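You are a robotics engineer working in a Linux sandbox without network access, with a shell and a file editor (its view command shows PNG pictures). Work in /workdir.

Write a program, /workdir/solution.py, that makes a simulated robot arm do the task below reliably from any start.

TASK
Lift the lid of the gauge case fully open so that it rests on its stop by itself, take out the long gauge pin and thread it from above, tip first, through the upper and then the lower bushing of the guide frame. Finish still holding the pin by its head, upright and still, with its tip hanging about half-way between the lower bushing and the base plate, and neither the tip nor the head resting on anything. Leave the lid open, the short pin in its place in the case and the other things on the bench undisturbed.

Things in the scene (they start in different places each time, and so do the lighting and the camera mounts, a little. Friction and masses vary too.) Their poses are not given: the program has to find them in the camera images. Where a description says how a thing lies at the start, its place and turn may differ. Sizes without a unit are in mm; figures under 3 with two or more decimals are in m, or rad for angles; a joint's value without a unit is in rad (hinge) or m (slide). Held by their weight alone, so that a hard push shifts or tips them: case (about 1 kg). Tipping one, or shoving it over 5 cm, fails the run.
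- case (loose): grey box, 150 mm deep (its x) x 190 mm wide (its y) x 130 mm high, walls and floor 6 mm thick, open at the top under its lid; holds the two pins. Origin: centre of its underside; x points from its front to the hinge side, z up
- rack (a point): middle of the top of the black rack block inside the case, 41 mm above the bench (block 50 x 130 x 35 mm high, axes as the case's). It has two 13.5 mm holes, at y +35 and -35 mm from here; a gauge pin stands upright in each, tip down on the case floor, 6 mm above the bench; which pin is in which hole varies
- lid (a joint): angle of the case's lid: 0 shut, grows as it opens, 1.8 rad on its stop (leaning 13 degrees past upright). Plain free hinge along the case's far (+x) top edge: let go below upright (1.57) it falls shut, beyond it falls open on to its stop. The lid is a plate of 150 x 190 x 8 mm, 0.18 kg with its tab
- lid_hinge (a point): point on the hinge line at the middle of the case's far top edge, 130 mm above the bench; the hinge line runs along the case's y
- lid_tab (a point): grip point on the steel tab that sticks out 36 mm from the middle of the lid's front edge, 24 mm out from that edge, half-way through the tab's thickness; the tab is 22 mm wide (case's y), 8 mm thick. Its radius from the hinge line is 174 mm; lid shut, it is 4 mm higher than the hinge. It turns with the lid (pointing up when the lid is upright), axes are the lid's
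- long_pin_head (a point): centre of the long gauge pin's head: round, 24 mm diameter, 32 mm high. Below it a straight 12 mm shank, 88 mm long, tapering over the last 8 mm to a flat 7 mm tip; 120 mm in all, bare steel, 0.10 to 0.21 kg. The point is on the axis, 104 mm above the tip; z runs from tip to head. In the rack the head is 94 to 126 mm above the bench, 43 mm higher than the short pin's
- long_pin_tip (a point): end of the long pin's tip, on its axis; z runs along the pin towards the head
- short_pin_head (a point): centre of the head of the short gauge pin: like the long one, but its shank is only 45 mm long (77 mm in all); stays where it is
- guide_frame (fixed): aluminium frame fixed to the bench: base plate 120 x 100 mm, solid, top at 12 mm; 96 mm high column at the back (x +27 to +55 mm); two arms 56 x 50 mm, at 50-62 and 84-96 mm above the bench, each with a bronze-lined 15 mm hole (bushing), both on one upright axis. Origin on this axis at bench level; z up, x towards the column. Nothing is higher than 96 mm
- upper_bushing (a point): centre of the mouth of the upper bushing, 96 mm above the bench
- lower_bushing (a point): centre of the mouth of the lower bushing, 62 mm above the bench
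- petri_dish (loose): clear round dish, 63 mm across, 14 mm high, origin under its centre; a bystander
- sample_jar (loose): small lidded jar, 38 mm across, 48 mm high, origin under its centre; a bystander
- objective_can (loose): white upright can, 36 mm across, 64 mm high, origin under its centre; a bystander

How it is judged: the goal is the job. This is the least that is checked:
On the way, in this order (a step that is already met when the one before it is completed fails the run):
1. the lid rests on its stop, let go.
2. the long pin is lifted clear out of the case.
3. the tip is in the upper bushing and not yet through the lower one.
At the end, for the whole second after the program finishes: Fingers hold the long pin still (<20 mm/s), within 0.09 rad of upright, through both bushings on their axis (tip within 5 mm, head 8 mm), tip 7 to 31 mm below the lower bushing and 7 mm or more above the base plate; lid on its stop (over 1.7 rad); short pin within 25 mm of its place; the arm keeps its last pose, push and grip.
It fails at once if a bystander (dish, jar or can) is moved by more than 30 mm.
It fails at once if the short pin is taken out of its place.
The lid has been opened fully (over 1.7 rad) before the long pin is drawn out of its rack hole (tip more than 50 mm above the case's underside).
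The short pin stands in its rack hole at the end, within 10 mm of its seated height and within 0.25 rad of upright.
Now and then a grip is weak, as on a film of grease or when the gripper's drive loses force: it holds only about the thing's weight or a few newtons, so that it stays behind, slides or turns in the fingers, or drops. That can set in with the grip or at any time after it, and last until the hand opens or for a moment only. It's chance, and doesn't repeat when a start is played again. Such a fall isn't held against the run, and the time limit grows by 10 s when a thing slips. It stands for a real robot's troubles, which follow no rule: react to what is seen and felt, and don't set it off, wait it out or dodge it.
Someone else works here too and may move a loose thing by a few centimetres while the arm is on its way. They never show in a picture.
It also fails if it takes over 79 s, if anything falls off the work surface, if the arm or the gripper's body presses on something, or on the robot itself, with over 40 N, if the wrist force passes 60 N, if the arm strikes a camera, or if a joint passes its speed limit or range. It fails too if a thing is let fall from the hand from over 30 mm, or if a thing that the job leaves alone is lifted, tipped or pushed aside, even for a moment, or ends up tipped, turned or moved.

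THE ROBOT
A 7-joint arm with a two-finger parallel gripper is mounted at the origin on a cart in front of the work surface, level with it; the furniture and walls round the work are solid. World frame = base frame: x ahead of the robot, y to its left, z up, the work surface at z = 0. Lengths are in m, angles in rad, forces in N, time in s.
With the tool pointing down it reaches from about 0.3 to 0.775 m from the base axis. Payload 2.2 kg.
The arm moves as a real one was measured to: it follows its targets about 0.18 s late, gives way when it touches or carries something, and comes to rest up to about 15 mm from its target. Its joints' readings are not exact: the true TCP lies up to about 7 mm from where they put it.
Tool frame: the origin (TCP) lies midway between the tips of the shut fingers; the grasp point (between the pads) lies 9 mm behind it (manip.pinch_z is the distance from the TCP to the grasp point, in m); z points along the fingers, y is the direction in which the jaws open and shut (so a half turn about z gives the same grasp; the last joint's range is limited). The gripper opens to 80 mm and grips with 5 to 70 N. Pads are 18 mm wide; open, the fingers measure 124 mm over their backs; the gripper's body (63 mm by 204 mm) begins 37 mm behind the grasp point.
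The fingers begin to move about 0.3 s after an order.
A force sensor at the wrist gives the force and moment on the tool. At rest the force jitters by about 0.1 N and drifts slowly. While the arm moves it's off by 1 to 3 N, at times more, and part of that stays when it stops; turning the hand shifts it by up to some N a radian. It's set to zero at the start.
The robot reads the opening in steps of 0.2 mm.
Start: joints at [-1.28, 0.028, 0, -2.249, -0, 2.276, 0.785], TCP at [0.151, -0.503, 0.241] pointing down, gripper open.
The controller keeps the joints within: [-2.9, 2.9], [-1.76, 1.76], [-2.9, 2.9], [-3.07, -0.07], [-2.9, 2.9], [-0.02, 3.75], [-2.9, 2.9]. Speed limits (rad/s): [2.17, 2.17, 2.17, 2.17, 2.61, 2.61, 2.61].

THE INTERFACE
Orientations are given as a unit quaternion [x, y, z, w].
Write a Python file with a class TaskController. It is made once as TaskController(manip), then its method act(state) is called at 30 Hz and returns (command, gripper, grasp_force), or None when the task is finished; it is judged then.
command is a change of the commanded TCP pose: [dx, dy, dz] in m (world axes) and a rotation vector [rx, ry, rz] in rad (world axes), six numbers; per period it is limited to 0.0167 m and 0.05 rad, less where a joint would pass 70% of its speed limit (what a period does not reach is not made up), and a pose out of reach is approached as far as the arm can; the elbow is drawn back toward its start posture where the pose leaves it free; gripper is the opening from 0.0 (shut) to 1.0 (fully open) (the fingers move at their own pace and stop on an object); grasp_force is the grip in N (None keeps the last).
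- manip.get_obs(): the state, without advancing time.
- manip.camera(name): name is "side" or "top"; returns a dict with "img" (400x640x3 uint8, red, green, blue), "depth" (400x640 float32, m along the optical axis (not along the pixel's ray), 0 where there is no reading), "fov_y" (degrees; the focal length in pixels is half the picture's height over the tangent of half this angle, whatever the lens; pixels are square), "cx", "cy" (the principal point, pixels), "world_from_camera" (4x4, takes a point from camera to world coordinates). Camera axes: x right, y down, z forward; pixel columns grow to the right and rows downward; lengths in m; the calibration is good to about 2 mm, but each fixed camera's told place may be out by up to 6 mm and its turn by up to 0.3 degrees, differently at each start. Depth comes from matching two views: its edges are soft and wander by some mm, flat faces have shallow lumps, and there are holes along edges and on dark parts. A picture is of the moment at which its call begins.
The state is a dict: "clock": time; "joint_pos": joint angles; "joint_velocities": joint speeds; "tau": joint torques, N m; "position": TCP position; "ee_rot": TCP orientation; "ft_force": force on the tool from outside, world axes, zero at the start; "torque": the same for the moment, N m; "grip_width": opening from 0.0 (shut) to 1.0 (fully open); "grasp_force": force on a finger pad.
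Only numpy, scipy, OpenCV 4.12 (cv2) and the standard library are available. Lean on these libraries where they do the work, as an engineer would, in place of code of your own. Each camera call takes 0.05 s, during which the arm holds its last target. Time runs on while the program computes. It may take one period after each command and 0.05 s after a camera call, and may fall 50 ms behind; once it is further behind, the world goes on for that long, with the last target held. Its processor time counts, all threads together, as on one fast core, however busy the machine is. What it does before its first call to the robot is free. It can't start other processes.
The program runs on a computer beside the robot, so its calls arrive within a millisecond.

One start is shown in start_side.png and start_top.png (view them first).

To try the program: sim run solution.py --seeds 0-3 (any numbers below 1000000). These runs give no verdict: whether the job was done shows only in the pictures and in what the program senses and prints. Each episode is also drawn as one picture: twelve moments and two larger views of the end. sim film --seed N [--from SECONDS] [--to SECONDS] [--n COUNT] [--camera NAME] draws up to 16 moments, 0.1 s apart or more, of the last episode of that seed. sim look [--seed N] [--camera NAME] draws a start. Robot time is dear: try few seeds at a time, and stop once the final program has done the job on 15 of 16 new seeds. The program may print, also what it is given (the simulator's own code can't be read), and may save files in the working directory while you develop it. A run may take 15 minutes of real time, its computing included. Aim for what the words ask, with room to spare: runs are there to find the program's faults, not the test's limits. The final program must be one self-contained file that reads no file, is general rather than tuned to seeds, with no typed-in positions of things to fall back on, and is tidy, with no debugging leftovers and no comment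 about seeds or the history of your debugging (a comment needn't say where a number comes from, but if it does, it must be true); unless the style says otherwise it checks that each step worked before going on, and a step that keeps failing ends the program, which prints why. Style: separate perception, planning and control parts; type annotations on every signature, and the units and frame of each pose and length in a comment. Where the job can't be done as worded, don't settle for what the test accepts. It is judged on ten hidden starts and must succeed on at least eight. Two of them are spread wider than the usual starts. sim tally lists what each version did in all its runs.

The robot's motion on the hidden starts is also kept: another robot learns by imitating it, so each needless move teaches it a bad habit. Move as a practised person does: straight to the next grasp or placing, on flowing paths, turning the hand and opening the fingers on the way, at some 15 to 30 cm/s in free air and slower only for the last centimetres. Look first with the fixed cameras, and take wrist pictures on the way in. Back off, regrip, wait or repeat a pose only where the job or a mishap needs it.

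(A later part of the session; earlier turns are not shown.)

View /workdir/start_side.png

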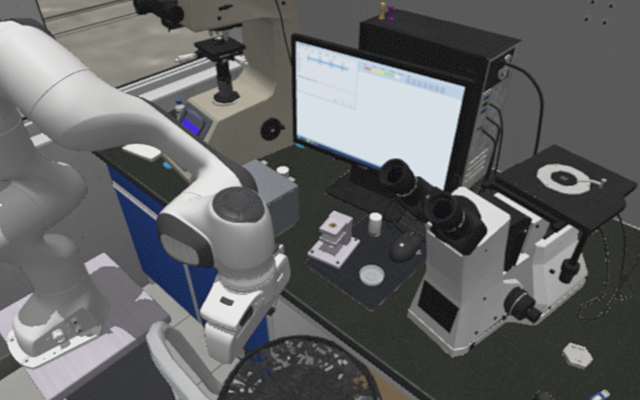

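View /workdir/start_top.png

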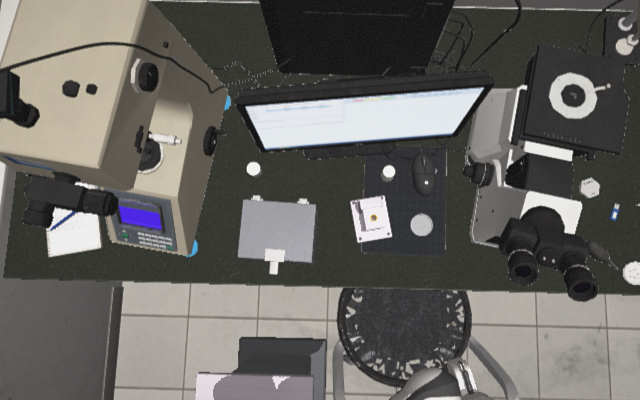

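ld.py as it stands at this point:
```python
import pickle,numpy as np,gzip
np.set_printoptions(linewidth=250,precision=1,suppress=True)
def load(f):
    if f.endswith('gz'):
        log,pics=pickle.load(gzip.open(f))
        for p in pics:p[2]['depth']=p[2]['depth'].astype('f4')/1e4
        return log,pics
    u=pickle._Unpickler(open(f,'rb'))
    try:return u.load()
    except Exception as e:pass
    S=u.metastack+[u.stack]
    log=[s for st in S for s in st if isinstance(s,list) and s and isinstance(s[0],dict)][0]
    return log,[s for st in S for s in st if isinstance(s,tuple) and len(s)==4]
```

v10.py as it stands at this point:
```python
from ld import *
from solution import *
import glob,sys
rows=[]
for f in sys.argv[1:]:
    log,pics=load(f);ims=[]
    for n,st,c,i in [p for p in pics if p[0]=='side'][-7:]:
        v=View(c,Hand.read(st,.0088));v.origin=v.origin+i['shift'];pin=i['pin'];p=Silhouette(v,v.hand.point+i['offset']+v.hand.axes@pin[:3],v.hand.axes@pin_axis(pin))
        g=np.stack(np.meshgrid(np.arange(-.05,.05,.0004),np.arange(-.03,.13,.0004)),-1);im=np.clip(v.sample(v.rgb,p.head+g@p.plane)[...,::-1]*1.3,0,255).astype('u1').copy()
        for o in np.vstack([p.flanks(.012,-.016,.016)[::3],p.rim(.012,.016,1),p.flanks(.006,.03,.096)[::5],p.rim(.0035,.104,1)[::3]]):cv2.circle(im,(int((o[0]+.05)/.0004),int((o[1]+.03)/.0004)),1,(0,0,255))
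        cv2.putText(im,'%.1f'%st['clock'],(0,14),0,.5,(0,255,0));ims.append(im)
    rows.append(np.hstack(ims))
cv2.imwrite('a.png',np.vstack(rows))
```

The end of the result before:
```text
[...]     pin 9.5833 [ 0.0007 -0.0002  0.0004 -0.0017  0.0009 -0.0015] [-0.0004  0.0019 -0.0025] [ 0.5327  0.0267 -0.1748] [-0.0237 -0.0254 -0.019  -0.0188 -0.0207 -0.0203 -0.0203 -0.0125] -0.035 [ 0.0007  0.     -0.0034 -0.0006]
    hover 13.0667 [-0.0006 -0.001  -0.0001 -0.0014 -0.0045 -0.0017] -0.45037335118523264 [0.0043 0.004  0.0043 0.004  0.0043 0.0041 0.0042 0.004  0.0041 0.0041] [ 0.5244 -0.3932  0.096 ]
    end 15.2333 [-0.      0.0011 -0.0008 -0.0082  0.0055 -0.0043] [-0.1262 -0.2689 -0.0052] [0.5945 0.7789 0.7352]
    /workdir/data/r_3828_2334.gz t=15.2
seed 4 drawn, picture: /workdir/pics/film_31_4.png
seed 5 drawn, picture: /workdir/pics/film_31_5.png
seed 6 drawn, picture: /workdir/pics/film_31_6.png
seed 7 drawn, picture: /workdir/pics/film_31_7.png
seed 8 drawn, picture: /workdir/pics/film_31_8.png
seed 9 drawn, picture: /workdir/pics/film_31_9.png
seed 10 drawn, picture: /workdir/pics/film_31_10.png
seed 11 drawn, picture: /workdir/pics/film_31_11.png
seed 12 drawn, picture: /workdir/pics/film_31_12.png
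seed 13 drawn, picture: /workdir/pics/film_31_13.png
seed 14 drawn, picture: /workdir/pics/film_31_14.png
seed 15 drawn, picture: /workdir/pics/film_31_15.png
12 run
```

```bash
cd /workdir; sed -n '/seed 13: ran/,/15.3 s/p' o.txt | cut -c1-200; cat > t6.py <<'E'
from ld import *
import sys
log,pics=load(sys.argv[1]);a,b,k=map(float,sys.argv[2:5])
for l in [l for l in log if a<l['clock']<b][::int(k)]:print('%.2f'%l['clock'],l['point']*1e3,l['err'][:3]*1e3,l['ft_force'],l['torque']*100,'%.1f %.1f'%(l['grip_width']*80,l['grasp_force']))
if len(sys.argv)>5:
  for n,st,c,i in pics:print(n,'%.2f'%st['clock'],i['case']*1e3 if i['case'] is not None else '')
E
python3 t6.py data/r_4031_2319.gz 12.1 13.6 1; echo; python3 t6.py data/r_4040_2073.gz 9 13 2; python3 t6.py data/r_3839_2256.gz 2 7.5 6 1 | head -55; python3 v10.py data/r_4031_2319.gz; sim film --seed 7 --from 9.2 --to 12.8 --n 12
```

View /workdir/a.png

```text
seed 13: ran (22.87 s, 0.35 s of it while the program computed)
  peaks (forces smoothed over 0.04 s; joint_speed as a share of its limit): {'wrist_N': 7.46, 'joint_speed': 0.38}
  printed:
    tab 3.9 [ 0.0009  0.0007  0.0007 -0.0018  0.0006  0.0015] [ 0.0028  0.0004 -0.0005] [0.0071 0.0024 0.0071 0.0024 0.007  0.0024] [ 0.5264 -0.0255 -0.0965]
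    yaw 0.0
    pin 9.3833 [-0.0007  0.0003  0.0004 -0.0006  0.0007  0.0002] [ 0.0035  0.0009 -0.0017] [ 0.5289 -0.0228 -0.0967] [-0.0187 -0.0185 -0.02   -0.0187 -0.0182 -0.0188 -0.0197 -0.0263] 0.035 [-0.0008  0
    [([0.7, 1.8], 2.9), (-4.0, 3.6)] [-1.3072 -1.0496 -5.6696 -6.6024] [ 3.8574  1.2647 -2.4165]
    [([0.5, -0.7], 3.2), (-0.2, 3.5)] [-1.3121 -1.041  -5.6823 -2.1809] [ 3.8112  1.0659 -2.7703]
    [([1.5, -0.7], 3.6), (-1.7, 2.9)] [-1.4581 -1.2345 -6.0497  4.119 ] [ 3.8883  0.9441 -2.7703]
    WEAK 12.3 30.882770055904984 0.023036024844720497
    [] [-1.4581 -1.2345 -6.0497  4.119 ] [ 4.0213  1.5361 -3.128 ]
    [([0.2, 3.3], 3.3), (-2.2, 1.6)] [-1.7461 -1.7541 -6.599  -5.1934] [ 4.215   1.3274 -3.1144]
    hover 12.7667 [ 0.0001 -0.0012  0.0002 -0.0008 -0.0051 -0.0016] -0.3588281313042479 [0.0071 0.0024 0.0071 0.0024 0.007  0.0024 0.0071 0.0025 0.0071 0.0025] [ 0.6024 -0.339   0.096 ]
    13.4 s, threading the long pin: the tip is blocked 0.006270740391327051
    [([-2.0, 3.0], 2.7), (-0.2, 2.0)] [ -1.7463  -1.9605  -6.7691 -17.5733] [ 3.7526  1.5927 -3.2722]
    [([1.2, -0.5], 3.5), (-1.0, 2.0)] [ -1.829   -2.0385  -6.9187 -13.968 ] [ 4.0687  1.2999 -3.136 ]
    [([2.0, 0.0], 3.4), (0.0, 2.8)] [ -2.1299  -2.0818  -6.896  -11.2511] [ 4.2592  1.1689 -2.9913]
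    [] [ -2.1299  -2.0818  -6.896  -11.2511] [ 4.2314  1.4345 -3.122 ]
    [([0.7, -0.2], 3.2), (-1.0, 1.8)] [-2.148  -2.1651 -7.0544 -9.2963] [ 4.4006  1.2449 -3.1187]
    hover 14.6833 [ 0.0006 -0.0012  0.0006 -0.0065 -0.0015 -0.003 ] -0.3588281313042479 [0.0071 0.0024 0.0071 0.0024 0.007  0.0024 0.0071 0.0025 0.0071 0.0025] [ 0.6024 -0.339   0.096 ]
    15.3 s, threading the long pin: the tip is blocked 0.006636071580407965
12.15 [ 598.6 -331.4  267.1] [2.2 0.5 1. ] [ 0.8 -2.7 -0.8] [-12.5   0.    4.1] 23.0 54.1
12.18 [ 599.4 -334.5  266.3] [2.2 0.8 1.1] [ 1.7 -2.7 -0.2] [-11.5   1.4   2.5] 23.0 54.1
12.22 [ 600.1 -336.9  265.5] [2.1 0.9 1. ] [ 0.7 -2.1 -0.5] [-7.9  3.1  3.2] 23.0 54.1
12.30 [ 601.5 -340.3  262.3] [1.5 0.9 0.4] [ 1.  -2.5 -0. ] [-5.1  3.8  3.2] 23.0 30.9
12.33 [ 601.9 -340.8  260.5] [1.3 0.8 0.1] [ 0.9 -2.2 -0.6] [-5.2  1.3  3.3] 23.5 11.0
12.37 [ 602.2 -340.9  258.6] [ 1.1  0.7 -0.5] [ 1.3 -2.1  0.3] [-5.   0.7  3.8] 23.5 7.8
12.45 [ 603.  -340.3  252.1] [ 0.4 -0.2 -1.4] [ 0.6 -1.7 -0.5] [-1.3 -0.5  4.4] 22.8 55.0
12.48 [ 603.2 -339.9  248.8] [ 0.1 -0.6 -1.6] [ 1.6 -1.4 -0.6] [0.4 0.2 3.5] 22.8 55.0
12.52 [ 603.4 -339.5  245.4] [-0.  -1.1 -1.7] [ 1.4 -1.8 -0.6] [ 1.  -0.5  3.7] 22.8 55.0
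12.60 [ 603.7 -338.9  235.8] [-0.3 -1.8 -1.3] [ 1.3 -1.2 -1.3] [ 1.1 -2.7  4.2] 22.8 55.0
12.63 [ 603.6 -338.9  231.9] [-0.3 -1.8 -1. ] [ 0.8 -1.8 -1.3] [ 1.5 -0.8  3.9] 22.8 55.0
12.67 [ 603.5 -338.9  228.1] [-0.1 -1.8 -0.7] [ 0.9 -1.9 -0.9] [2.  1.  4.3] 22.8 55.0
12.70 [ 603.4 -339.1  224.5] [-0.  -1.7 -0.5] [ 1.4 -1.6 -0.9] [1.3 1.2 2.9] 22.8 55.0
12.73 [ 603.4 -339.4  221. ] [ 0.  -1.4 -0.2] [ 1.1 -1.4 -1.1] [ 0.8 -0.7  3.8] 22.8 55.0
12.77 [ 603.3 -339.8  217.6] [ 0.1 -1.2  0.2] [ 1.1 -1.4 -1.3] [ 0.9 -0.1  4.5] 22.8 55.0
12.80 [ 603.2 -340.3  214.4] [ 0.3 -0.8  0.7] [ 1.2 -1.3 -1.1] [0.2 1.4 4.7] 22.8 55.0
12.83 [ 603.1 -340.7  211.7] [ 0.4 -0.5  1.1] [ 1.2 -1.8 -1.7] [-1.5  0.6  5.6] 22.8 55.0
12.87 [ 603.  -341.1  209.3] [ 0.5 -0.2  1.4] [ 1.8 -1.8 -0.5] [-1.1  3.1  3.6] 22.8 55.0
12.90 [ 602.9 -341.4  207.4] [0.6 0.1 1.7] [ 0.9 -1.9 -1.4] [-1.3  3.2  4.6] 22.8 55.0
12.93 [ 602.8 -341.6  205.9] [0.7 0.3 1.9] [ 0.9 -1.7 -0.8] [-1.3  3.1  4. ] 22.8 55.0
12.97 [ 602.9 -341.8  204.8] [0.6 0.5 2. ] [ 0.9 -1.4 -0.9] [-0.7  3.6  3.9] 22.8 55.0
13.00 [ 603.  -341.8  204.1] [0.5 0.5 1.9] [ 1.3 -1.8 -1.1] [-1.4  2.8  3.4] 22.8 55.0
13.03 [ 603.1 -341.7  203.7] [0.3 0.4 1.6] [ 0.8 -1.9 -0.7] [-1.   2.7  3.6] 22.8 55.0
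13.07 [ 603.4 -341.6  203.5] [0.1 0.3 1.3] [ 1.  -2.1 -0.5] [-0.9  2.8  3.7] 22.8 55.0
13.10 [ 603.6 -341.4  203.4] [-0.1  0.1  0.8] [ 1.  -2.2 -0.5] [0.  2.5 4.5] 22.8 55.0
13.13 [ 603.9 -341.2  203.2] [-0.4 -0.1  0.3] [ 0.9 -2.2 -0.3] [0.1 1.3 4.9] 22.8 55.0
13.17 [ 604.1 -341.   202.9] [-0.6 -0.3 -0.1] [ 0.8 -2.2 -0.4] [-0.3  1.1  4.8] 22.8 55.0
13.20 [ 604.3 -340.8  202.4] [-0.8 -0.5 -0.4] [ 0.8 -2.2 -0.2] [0.4 1.4 5.2] 22.8 55.0
13.23 [ 604.4 -340.6  201.5] [-0.9 -0.7 -0.6] [ 1.1 -2.2 -0.1] [0.8 1.4 4.9] 22.8 55.0
13.27 [ 604.3 -340.5  200.4] [-0.9 -0.8 -0.7] [ 0.8 -1.9  0.3] [1.6 2.3 5. ] 22.8 55.0
13.30 [ 604.6 -340.7  199.7] [-1.1 -0.6 -1.4] [ 1.  -1.3  5.7] [20.7 10.   3.2] 22.8 55.0
13.33 [ 605.  -340.9  199.8] [-1.5 -0.4 -3. ] [ 0.4 -1.6  4.4] [18.3 17.7  5. ] 22.8 55.0
13.37 [ 605.1 -341.   199.7] [-1.6 -0.3 -4.6] [ 0.2 -1.2  6.2] [25.5 24.8  5.5] 22.8 55.0
13.40 [ 605.2 -341.2  199.6] [-0.1  0.1  0.1] [ 0.2 -1.3  7.1] [30.8 27.9  5.8] 22.8 55.0
13.43 [ 605.3 -341.2  199.6] [-0.2  0.2  0.1] [-0.4 -1.   8. ] [36.1 32.5  5.5] 22.8 55.0
13.47 [ 605.3 -341.3  199.8] [-0.2  0.3 -0.1] [-0.5 -1.   2.9] [24.4 32.9  4.2] 22.8 55.0
13.50 [ 605.3 -341.3  200. ] [-0.3  0.3 -0.4] [ 1.1 -2.2 -0.3] [-5.2 -1.4  3.4] 22.8 55.0
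13.53 [ 605.1 -341.2  200.3] [-0.1  0.1 -0.5] [ 0.9 -1.7 -1.3] [2.1 6.4 3. ] 22.8 55.0
13.57 [ 604.8 -341.   200.8] [ 0.1  0.  -0.8] [ 0.7 -1.9 -1.7] [1.1 4.1 4.1] 22.8 55.0

9.02 [ 527.3 -110.5  106.6] [ 0.  -0.5  0.4] [-2.5  0.6  0. ] [-19.1   3.6   2.8] 35.6 0.8
9.08 [ 527.3 -110.7  106.6] [ 0.1 -0.2  0.4] [-2.4  1.4 -0.2] [2.9 6.3 4. ] 29.1 0.0
9.15 [ 527.2 -110.8  106.6] [ 0.1 -0.1  0.4] [-1.  -0.8 -0.3] [-58.6 -15.7   8.2] 23.3 53.4
9.22 [ 527.2 -111.2  106.6] [0.2 0.2 0.4] [-2.   1.4  0.5] [ 9.1 -1.6  4.7] 23.3 53.1
9.28 [ 527.2 -111.2  106.6] [0.2 0.2 0.4] [-2.3  1.3  0.5] [9.8 4.3 4.3] 23.3 53.1
9.35 [ 527.1 -112.2  106.8] [0.2 1.3 0.3] [-2.9  0.2 -0.4] [-11.2  13.1   4.2] 23.3 13.0
9.42 [ 527.2 -112.6  107.3] [0.2 1.7 0.5] [-2.8  1.1 -0.9] [6.5 5.9 2.7] 23.5 4.7
9.48 [ 527.3 -112.5  108.9] [0.1 1.5 0.8] [-2.8  0.8 -0.7] [3.2 6.2 3.6] 23.5 4.4
9.55 [ 527.3 -112.4  112.3] [0.  1.4 0.9] [-2.3  1.7 -1.1] [0.7 5.5 4. ] 23.5 4.4
9.62 [ 527.4 -112.4  118. ] [-0.1  1.4  0.7] [-2.6  1.6 -0.9] [0.2 5.  3.9] 23.5 4.4
9.68 [ 527.5 -112.5  126.1] [-0.2  1.5  0.3] [-2.8  1.3 -1.1] [2.5 6.3 3.2] 23.5 4.4
9.75 [ 527.4 -112.5  136.4] [-0.1  1.6 -0.1] [-2.   1.1 -0.8] [3.  3.9 3.6] 19.9 0.0
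9.82 [ 527.4 -112.6  148.8] [-0.   0.1 -6.4] [-2.6  0.5 -0.8] [5.1 8.5 3.1] 7.0 0.0
9.88 [ 527.9 -112.8  161.8] [ -0.5   0.2 -19.4] [-1.6  0.8  2.3] [ 3.4 10.   3.6] 1.7 0.0
9.95 [ 529.  -113.1  168.2] [ -1.6   0.5 -25.8] [-1.9  1.   4.9] [ 5.7 -3.3  3. ] 0.5 0.0
10.02 [ 529.1 -113.1  164. ] [ -1.7   0.5 -21.6] [-2.   1.9  2.1] [3.6 3.3 2.8] 0.5 0.0
10.08 [ 528.  -112.8  153.3] [ -0.7   0.2 -10.9] [-2.8  1.2 -0.5] [3.6 9.9 4.4] 0.5 0.0
10.15 [ 526.9 -112.5  141.2] [ 0.4 -0.1  1.2] [-2.9  0.5 -1.2] [2.6 8.6 3. ] 1.7 0.0
10.22 [ 528.5 -112.8  135. ] [-1.1  0.2  7.4] [-0.1  1.   2.6] [  1.8 -47.1   3.5] 6.5 0.6
10.28 [ 529.5 -113.   135.6] [-2.1  0.4  6.8] [-2.6  1.3  0.5] [4.  6.9 3.5] 12.9 0.0
10.35 [ 528.8 -112.8  135.4] [-1.4  0.3  7. ] [-2.7  1.5  0.6] [10.2  6.9  3.3] 19.4 0.4
10.42 [ 528.  -112.7  135.2] [-0.6  0.1  7.2] [-2.8  1.2  0.5] [2.8 7.  3.7] 25.9 0.1
10.48 [ 527.6 -112.6  135.1] [-0.2  0.   7.3] [-2.7  1.2  0. ] [3.6 7.1 4.2] 32.5 0.0
10.55 [ 527.4 -112.6  135.2] [-0.  -0.   7.2] [-2.7  1.1  0.1] [3.2 6.9 3.7] 39.3 0.0
10.62 [ 527.5 -112.6  135.6] [-0.1  0.   6.8] [-2.4  1.2  0.1] [2.7 4.7 3.8] 45.3 0.0
10.68 [ 527.5 -112.6  137. ] [-0.1  0.   5.6] [-2.8  1.2 -0.2] [4.  4.5 3.2] 47.3 0.0
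10.75 [ 527.5 -112.6  140.4] [-0.1  0.   4.2] [-3.1  1.  -0.9] [3.9 7.2 3. ] 47.8 0.0
10.82 [ 527.4 -112.6  146.1] [0.  0.1 3.1] [-3.2  1.6 -0.3] [4.7 7.6 4.2] 48.0 0.0
10.93 [ 527.2 -112.7  158.1] [0.2 0.1 2.7] [-2.3  1.5  0.3] [4.8 7.2 3.8] 48.0 0.0
11.10 [ 527.8 -112.8  166.9] [0.3 0.9 2.9] [-2.6  1.   0.2] [1.5 6.5 3.2] 48.0 0.0
11.22 [ 530.1 -111.   167.5] [2.6 3.2 0.7] [-3.8  0.5  0.4] [ 1.  13.1  3.5] 48.0 0.0
11.28 [ 532.4 -108.8  166.4] [ 2.   2.7 -1.6] [-2.1  0.8  0.1] [3.5 0.6 2.8] 48.0 0.0
11.35 [ 533.3 -106.6  164.6] [ 1.2  0.8 -2.3] [-2.8  0.9  0.1] [ 4.7 11.9  1.9] 48.0 0.0
11.47 [ 534.1 -104.4  160.1] [ 0.3 -1.2 -0.1] [-2.1  1.3  0.3] [7.2 3.7 3.5] 48.0 0.0
11.53 [ 534.2 -104.4  156.3] [ 0.2 -1.2  1. ] [-3.2  0.5  0.4] [0.2 8.4 3.1] 48.0 0.0
11.65 [ 534.7 -104.4  147.2] [-0.4 -1.2  1.6] [-2.3  1.8  0.3] [6.4 3.3 2.8] 48.0 0.0
11.72 [ 534.8 -104.4  141. ] [-0.5 -1.2  1.3] [-3.   0.6  0.5] [4.4 7.2 3.3] 48.0 0.0
11.83 [ 535.2 -104.5  129.5] [-0.8 -1.2  0.1] [-2.5  0.6 -0.8] [4.7 6.6 2.1] 48.0 0.0
11.90 [ 535.2 -104.4  123.1] [-0.7 -1.3 -0.3] [-2.9  2.   0.2] [4.  6.9 3.4] 48.0 0.0
12.02 [ 535.3 -104.3  113.8] [-0.8 -1.3 -0.5] [-2.6  1.2 -0.4] [2.9 6.1 3.6] 48.0 0.0
12.08 [ 535.2 -104.4  110. ] [-0.7 -1.3 -0.1] [-2.5  0.8 -0.4] [2.8 6.5 2.5] 48.0 0.0
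12.15 [ 535.2 -104.5  107.5] [-0.7 -1.2  0.4] [-2.5  1.  -0.3] [3.5 5.8 3.3] 48.0 0.0
12.22 [ 535.2 -104.7  106.3] [-0.6 -1.1  0.9] [-1.9  0.9 -0.1] [2.8 4.7 3.1] 48.0 0.0
12.28 [ 535.2 -104.8  106.1] [-0.4 -1.   0.9] [-1.7  0.8  0.5] [3.  1.3 2.8] 48.0 0.0
12.35 [ 535.1 -104.9  106.1] [-0.4 -0.9  0.9] [-2.2  0.7  0.3] [2.1 3.5 3.4] 48.0 0.0
12.42 [ 535.1 -105.   106.1] [-0.4 -0.8  0.9] [-2.4  0.9  0.2] [2.6 6.1 3.5] 44.6 0.0
12.48 [ 535.1 -105.1  106.1] [-0.4 -0.7  0.9] [-2.8  1.  -0.2] [4.4 9.2 3. ] 38.8 0.0
12.55 [ 535.1 -105.2  106.1] [-0.4 -0.6  0.9] [-2.8  0.9 -0.1] [0.1 8.7 4. ] 32.5 0.1
12.62 [ 535.1 -105.4  106.1] [-0.3 -0.4  0.9] [-2.7  0.4  0.5] [-15.   11.2   4. ] 25.7 0.4
12.68 [ 534.9 -106.2  106.2] [-0.2  0.4  0.8] [-2.   2.   1.8] [32.1  7.1  0.4] 23.3 53.7
12.75 [ 534.9 -106.3  106.2] [-0.2  0.4  0.8] [-2.2  2.3  1.7] [26.   3.7  3.6] 23.3 53.8
12.82 [ 535.  -106.3  106.2] [-0.2  0.4  0.8] [-2.2  2.1  0.7] [23.9  5.5  3.4] 23.3 53.8
12.88 [ 535.  -106.3  106.4] [-0.3  0.4  0.9] [-2.4  1.9 -1.3] [14.   4.2  3.3] 23.3 53.8
12.95 [ 535.  -106.3  106.9] [-0.3  0.4  1.6] [-2.5  1.7 -2.3] [8.  1.8 3.2] 23.3 53.8
2.03 [ 364.9 -166.3  205.1] [ 3.6 -0.2 -1.2] [ 1.  -1.   0.5] [13.8 10.7 -4.2] 48.0 0.0
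2.28 [ 400.4 -116.2  196. ] [ 4.6  5.7 -0.3] [-0.  -2.8 -0.1] [ 0.3 21.7 -5.4] 48.0 0.0
2.53 [438.7 -59.2 189.7] [ 0.7  1.6 -1.1] [ 1.  -1.3  0.2] [ 5.9 18.1 -3.6] 48.0 0.0
2.78 [458.4 -26.7 179.3] [ 0.9 -0.7 -0.4] [ 0.5 -0.3  0.1] [11.2 17.3 -1.7] 48.0 0.0
3.08 [463.2 -23.3 160.5] [-3.3 -1.7 17.1] [ 0.9 -0.6 -1.5] [ 6.3 19.3 -2.4] 48.0 0.0
3.43 [461.2 -24.6 197.9] [  0.5   1.5 -13.2] [ 0.6 -0.9  1.5] [ 5.1 21.3 -4.1] 48.0 0.0
3.68 [469.7 -18.7 183.9] [ 2.3 -1.6 -3.9] [ 2.2 -0.7  0.3] [ 4.5 19.3 -4. ] 48.0 0.0
3.98 [474.5 -21.4 160.5] [-2.4  1.9 17.6] [ 0.  -0.8 -1.3] [-1.4 27.6 -3.3] 48.0 0.0
4.33 [469.1 -18.7 201.5] [ -2.6  -2.4 -15.9] [1.1 0.2 1. ] [ 6.4 20.8 -3.1] 48.0 0.0
4.58 [458.5 -23.8 184.6] [ 3.4  1.6 -3.1] [ 0.7 -1.3 -0.2] [-1.3 23.2 -3.5] 48.0 0.0
4.83 [461.1 -22.2 162.3] [ 2.8  0.3 -0.6] [ 0.6 -1.2  0.5] [ 6.4 20.3 -3.2] 48.0 0.0
5.13 [463.9 -21.5 139.8] [-0.6  0.5  5. ] [ 0.7 -1.  -0.4] [ 2.1 19.9 -3.6] 48.0 0.0
5.38 [463.4 -21.3 143.6] [-0.1  0.3  4.2] [ 0.8 -0.3 -1.5] [ 3.4 21.1 -3.1] 48.0 0.0
5.58 [463.6 -21.  175.4] [-0.1 -0.1 -5.6] [ 1.  -1.2  0.2] [ 2.  19.5 -3.2] 48.0 0.0
5.93 [463.6 -21.5 187.1] [ 3.5  0.2 -2.9] [ 1.1 -0.7 -0. ] [ 1.2 24.8 -4.8] 48.0 0.0
6.18 [462.8 -22.1 179.5] [ 1.3  0.2 -1.3] [-0.  -0.8  1. ] [ 2.3 22.5 -2.5] 48.0 0.0
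6.48 [464.5 -21.7 150.9] [ 0.6 -0.1 -1.6] [ 1.5 -0.8 -0.1] [ 1.2 16.6 -2.8] 48.0 0.0
6.73 [465.7 -21.7 135.1] [ 1.2 -0.  -0.5] [ 1.2 -0.8  0.4] [ 3.2 20.8 -4.7] 48.0 0.0
6.93 [465.8 -21.4 133.7] [ 0.9 -0.3  0.3] [ 1.3 -0.5  0.3] [ 2.8 21.  -4.8] 48.0 0.0
7.13 [465.8 -21.4 133.7] [ 0.9 -0.3  0.3] [ 1.3 -0.6  0.6] [ 3.7 22.1 -5.8] 38.8 0.0
7.33 [465.8 -22.4 133.6] [1.  0.8 0.4] [ 1.1 -0.3 -0.2] [24.   7.4 -5.9] 21.8 12.0
top 0.00 
top 1.88 [564.3  -3.6 183.8]
side 2.10 [564.3  -3.6 183.7]
top 2.35 [564.3  -3.6 183.7]
side 2.63 [564.3  -3.6 183.2]
top 2.82 [564.3  -3.6 183.2]
side 2.90 [576.3  -1.4 175.9]
top 3.12 [561.   -2.1 193.2]
side 3.20 [564.1  -3.7 182.5]
top 3.28 [564.1  -3.7 182.5]
side 3.57 [576.9  -1.2 179.5]
top 3.75 [576.9  -1.2 179.5]
side 3.83 [564.1  -3.5 179.4]
top 4.05 [562.5  -2.8 183.4]
side 4.13 [564.   -3.5 180.1]
top 4.22 [564.   -3.5 180.1]
side 4.50 [564.   -3.6 181.2]
top 4.68 [564.   -3.6 181.2]
side 4.87 [564.   -3.6 181.2]
top 5.05 [564.   -3.6 181.2]
side 5.13 [576.3  -1.3 176.8]
top 5.58 [560.7  -2.1 197.3]
side 5.67 [577.4  -1.2 182.7]
top 5.75 [577.4  -1.2 182.7]
side 6.03 [564.   -3.6 181.3]
top 6.22 [564.   -3.6 181.3]
side 6.40 [564.2  -3.6 183.3]
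top 6.58 [564.2  -3.6 183.3]
side 8.87 [564.1  -3.6 183.7]
side 9.25 [563.8  -1.8 184.7]
side 9.57 [563.8  -1.2 186.6]
side 10.15 [563.9  -0.6 189. ]
side 10.83 [564.1  -0.3 189.2]
top 11.05 [564.   -0.1 189.3]
picture: /workdir/pics/part_0_7.png
```

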